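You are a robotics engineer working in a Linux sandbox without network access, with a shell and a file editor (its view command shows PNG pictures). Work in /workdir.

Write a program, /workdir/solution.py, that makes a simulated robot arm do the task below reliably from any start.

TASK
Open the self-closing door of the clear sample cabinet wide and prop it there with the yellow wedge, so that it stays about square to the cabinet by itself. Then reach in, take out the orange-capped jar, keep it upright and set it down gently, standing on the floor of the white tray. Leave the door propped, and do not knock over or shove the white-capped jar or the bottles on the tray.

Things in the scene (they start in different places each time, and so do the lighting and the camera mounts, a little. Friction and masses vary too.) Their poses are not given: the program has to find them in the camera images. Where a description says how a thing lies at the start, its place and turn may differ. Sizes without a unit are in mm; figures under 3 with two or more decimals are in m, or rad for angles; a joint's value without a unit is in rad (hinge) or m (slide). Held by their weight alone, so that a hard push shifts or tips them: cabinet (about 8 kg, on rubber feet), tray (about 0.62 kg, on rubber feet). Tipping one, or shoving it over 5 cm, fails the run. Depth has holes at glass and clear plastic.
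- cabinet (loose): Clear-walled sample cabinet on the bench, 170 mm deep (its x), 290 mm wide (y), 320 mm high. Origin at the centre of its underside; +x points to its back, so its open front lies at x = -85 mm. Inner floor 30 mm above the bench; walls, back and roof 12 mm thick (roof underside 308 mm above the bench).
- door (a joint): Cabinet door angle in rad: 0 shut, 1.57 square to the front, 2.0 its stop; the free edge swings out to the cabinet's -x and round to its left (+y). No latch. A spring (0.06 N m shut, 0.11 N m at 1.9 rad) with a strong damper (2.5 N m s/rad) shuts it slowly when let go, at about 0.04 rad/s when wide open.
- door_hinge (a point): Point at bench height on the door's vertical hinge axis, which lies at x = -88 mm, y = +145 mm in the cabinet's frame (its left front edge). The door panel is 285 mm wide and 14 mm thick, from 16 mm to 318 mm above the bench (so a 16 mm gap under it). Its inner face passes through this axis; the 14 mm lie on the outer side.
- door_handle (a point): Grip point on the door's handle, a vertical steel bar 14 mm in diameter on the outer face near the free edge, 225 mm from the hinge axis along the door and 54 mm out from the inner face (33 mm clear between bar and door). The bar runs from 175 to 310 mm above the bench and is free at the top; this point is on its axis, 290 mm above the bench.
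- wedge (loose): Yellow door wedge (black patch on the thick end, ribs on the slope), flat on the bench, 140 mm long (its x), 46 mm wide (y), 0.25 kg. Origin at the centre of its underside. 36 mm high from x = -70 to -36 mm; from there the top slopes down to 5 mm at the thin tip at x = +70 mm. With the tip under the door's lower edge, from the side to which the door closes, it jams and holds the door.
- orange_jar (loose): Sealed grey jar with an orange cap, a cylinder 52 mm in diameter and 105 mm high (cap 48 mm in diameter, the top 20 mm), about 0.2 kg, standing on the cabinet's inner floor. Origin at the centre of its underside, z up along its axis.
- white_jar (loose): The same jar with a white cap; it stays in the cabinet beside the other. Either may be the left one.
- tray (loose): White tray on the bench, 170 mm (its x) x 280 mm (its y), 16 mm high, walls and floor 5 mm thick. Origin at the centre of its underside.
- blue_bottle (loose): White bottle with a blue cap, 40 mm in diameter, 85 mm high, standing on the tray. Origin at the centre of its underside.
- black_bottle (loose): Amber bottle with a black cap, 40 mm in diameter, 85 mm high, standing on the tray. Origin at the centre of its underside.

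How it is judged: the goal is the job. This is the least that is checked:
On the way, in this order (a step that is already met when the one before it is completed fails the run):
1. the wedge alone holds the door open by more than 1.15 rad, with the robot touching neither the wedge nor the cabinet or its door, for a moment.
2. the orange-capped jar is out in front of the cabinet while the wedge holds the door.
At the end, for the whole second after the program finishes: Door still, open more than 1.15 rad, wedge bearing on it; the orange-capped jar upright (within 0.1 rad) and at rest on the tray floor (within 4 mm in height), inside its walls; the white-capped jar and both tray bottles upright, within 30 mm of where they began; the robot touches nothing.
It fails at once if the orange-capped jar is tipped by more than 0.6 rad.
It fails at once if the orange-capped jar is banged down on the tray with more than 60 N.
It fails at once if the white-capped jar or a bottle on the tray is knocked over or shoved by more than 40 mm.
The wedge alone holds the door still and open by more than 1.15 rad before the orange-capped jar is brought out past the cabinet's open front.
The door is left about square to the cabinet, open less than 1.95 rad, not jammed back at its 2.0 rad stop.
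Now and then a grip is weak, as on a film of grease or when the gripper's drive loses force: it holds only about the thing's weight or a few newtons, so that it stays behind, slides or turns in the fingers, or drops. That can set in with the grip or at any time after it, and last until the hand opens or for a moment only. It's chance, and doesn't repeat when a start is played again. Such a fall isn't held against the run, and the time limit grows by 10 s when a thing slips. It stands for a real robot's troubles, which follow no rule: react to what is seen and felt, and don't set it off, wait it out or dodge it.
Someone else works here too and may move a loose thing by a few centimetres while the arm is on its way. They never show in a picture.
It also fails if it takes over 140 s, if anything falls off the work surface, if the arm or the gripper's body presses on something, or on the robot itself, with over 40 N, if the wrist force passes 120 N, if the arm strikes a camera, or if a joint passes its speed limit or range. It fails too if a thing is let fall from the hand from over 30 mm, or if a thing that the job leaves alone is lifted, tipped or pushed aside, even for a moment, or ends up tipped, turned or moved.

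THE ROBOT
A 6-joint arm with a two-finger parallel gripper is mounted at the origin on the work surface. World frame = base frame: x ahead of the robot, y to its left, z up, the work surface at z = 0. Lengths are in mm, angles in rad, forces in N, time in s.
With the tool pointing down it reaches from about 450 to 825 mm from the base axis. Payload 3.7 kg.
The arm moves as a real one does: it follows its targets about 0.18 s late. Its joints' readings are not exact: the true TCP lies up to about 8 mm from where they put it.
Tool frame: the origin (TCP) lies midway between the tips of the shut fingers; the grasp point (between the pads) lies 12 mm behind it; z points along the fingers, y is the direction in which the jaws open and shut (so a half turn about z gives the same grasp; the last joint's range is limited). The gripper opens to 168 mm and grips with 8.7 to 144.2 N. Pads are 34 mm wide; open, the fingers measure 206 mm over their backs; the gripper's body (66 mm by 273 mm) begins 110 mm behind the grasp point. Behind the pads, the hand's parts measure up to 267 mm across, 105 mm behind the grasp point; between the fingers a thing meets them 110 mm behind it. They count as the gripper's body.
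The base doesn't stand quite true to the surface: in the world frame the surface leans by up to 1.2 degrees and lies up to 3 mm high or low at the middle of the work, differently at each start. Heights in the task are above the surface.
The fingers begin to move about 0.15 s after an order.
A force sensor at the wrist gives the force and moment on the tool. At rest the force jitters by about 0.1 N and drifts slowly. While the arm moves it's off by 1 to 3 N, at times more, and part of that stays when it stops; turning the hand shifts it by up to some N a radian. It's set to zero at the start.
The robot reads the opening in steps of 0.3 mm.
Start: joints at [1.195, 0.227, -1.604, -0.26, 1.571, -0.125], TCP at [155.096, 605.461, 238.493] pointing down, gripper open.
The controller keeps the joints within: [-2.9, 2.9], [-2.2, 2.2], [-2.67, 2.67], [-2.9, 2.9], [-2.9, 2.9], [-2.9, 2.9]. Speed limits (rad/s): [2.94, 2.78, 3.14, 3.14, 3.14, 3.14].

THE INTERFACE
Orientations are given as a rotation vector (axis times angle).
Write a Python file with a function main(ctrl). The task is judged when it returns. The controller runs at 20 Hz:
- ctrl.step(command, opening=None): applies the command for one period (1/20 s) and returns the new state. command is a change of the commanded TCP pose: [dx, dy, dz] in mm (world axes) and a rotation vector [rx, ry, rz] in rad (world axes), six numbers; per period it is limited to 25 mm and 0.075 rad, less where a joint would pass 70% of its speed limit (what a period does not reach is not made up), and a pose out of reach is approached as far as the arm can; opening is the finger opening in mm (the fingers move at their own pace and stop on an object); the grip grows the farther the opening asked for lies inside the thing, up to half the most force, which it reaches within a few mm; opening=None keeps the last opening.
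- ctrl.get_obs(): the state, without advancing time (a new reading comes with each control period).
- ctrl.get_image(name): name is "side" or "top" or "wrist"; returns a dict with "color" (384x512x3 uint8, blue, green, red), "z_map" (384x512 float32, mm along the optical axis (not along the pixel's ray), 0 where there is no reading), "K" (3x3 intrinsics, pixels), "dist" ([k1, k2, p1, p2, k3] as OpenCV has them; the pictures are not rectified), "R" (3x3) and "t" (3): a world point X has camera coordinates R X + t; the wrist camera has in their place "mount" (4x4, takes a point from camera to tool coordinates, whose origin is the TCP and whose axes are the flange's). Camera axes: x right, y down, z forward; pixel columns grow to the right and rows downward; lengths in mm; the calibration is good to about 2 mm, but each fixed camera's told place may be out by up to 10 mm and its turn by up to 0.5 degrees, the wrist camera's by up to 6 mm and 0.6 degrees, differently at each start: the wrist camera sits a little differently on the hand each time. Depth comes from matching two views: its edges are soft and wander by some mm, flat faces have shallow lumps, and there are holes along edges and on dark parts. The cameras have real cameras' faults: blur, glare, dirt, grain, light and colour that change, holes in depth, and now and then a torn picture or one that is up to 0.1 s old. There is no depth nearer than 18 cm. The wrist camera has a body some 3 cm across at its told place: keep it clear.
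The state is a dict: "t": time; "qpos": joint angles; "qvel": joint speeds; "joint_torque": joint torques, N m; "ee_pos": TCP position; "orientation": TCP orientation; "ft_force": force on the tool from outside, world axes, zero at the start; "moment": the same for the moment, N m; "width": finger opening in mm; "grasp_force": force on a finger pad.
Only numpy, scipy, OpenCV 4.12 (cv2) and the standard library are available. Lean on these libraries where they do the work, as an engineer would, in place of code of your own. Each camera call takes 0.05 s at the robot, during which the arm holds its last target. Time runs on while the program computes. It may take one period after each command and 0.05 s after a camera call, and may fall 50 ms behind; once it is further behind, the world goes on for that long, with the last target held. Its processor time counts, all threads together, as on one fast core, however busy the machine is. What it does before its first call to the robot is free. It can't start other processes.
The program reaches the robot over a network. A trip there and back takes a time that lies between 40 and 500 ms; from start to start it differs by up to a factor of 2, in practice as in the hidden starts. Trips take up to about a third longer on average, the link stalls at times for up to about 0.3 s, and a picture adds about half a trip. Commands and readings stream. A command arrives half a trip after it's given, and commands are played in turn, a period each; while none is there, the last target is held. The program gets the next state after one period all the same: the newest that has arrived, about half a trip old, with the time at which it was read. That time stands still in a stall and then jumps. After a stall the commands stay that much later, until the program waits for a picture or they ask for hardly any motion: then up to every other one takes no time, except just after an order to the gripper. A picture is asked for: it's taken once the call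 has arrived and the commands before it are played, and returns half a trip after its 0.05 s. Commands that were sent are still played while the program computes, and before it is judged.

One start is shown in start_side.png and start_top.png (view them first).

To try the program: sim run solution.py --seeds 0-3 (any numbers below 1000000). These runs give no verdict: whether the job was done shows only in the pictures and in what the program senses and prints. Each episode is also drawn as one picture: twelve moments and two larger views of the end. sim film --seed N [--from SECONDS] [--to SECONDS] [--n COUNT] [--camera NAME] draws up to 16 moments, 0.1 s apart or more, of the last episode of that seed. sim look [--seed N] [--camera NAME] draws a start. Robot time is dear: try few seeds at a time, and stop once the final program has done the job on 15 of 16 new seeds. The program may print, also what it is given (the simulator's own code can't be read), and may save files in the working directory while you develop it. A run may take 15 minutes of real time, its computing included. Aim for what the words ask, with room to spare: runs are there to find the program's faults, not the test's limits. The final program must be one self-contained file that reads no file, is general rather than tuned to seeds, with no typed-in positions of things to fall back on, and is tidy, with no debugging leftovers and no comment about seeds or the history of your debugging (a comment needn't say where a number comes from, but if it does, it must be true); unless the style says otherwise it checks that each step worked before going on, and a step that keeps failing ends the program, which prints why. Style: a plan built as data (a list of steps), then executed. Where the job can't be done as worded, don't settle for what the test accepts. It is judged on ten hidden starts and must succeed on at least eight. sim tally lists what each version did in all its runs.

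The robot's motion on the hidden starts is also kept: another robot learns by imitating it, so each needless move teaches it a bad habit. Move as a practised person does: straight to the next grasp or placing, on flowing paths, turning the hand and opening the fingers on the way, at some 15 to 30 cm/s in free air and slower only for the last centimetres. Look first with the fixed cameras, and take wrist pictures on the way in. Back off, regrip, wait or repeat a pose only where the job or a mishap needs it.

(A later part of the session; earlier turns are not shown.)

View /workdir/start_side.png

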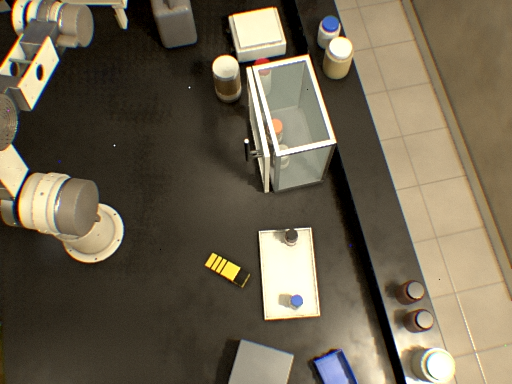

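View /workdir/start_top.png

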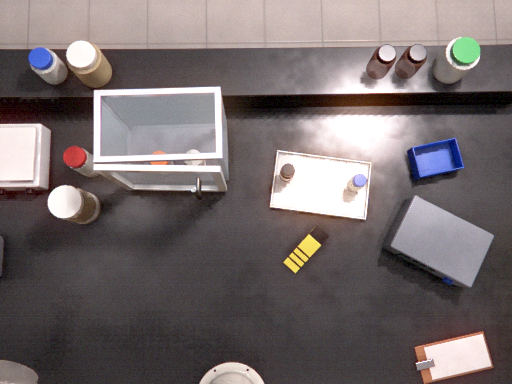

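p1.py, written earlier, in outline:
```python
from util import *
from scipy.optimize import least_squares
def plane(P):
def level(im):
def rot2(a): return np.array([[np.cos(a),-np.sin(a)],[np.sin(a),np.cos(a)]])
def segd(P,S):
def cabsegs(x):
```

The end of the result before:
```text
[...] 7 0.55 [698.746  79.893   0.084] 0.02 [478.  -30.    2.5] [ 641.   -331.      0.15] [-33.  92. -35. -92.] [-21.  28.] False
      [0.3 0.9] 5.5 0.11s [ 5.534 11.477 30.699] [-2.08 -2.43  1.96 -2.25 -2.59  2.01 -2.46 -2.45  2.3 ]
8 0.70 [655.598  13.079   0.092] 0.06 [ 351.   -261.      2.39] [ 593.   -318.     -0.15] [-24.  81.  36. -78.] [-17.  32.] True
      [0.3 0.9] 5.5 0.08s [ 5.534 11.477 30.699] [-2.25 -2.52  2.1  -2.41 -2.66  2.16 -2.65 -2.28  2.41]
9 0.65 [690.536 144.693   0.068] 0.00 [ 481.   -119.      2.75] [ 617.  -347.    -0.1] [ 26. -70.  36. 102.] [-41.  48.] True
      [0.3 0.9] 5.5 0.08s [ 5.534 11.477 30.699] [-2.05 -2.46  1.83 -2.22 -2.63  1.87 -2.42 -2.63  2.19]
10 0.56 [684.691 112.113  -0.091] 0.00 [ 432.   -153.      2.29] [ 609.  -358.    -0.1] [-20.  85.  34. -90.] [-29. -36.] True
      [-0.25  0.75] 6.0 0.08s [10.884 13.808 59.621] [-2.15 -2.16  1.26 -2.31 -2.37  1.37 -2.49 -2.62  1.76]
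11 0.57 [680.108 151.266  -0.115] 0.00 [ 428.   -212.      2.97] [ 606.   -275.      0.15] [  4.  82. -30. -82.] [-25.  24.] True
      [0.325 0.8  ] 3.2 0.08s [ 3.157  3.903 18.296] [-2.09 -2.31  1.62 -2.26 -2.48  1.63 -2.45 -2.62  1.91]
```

```bash
cd /workdir; cat > view.py <<'E'
from p1 import *
log,ims=pickle.load(open('data/ex.pkl','rb'))
ims=[a for a in ims if a[0]!='wrist']
rows=[]
for k in (1,2,3,4,5):
    n,i,o=ims[k];q=o['qpos']
    W,ok=cloud(i);P=Rot.from_euler('z',-q[0]).apply(W[ok]);m=(P[:,2]>60)&(np.abs(P[:,1])<220)&(P[:,0]<480)&(P[:,0]>-150);P=P[m]
    e=np.array([0,309.6])+334.6*np.array([np.sin(q[1]),np.cos(q[1])]);f=e+325.7*np.array([np.sin(q[1]-q[2]),np.cos(q[1]-q[2])])
    a=np.zeros((700,630,3),np.uint8);b=np.zeros((440,630,3),np.uint8)
    c=dz(P[:,1:2],-120,160)[:,0];c2=dz(P[:,2:3],200,750)[:,0]
    for g in range(-200,800,50): cv2.line(b,(0,220-g),(630,220-g),(60,60+80*(g==0),60));cv2.line(a,(g+150,0),(g+150,700),(60,60,60));cv2.line(a,(0,750-g),(630,750-g),(60,60,60))
    for p,cc,c3 in zip(P,c,c2): cv2.circle(a,(int(p[0]+150),int(750-p[2])),1,cc.tolist(),-1);cv2.circle(b,(int(p[0]+150),int(220-p[1])),1,c3.tolist(),-1)
    cv2.polylines(a,[np.array([[150,750-310],[e[0]+150,750-e[1]],[f[0]+150,750-f[1]]],np.int32)],False,(255,255,255))
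    rows.append(np.vstack([a,b]))
cv2.imwrite('v.png',np.hstack([rows[0],rows[2],rows[3]]))
E
python3 view.py
```

View /workdir/v.png

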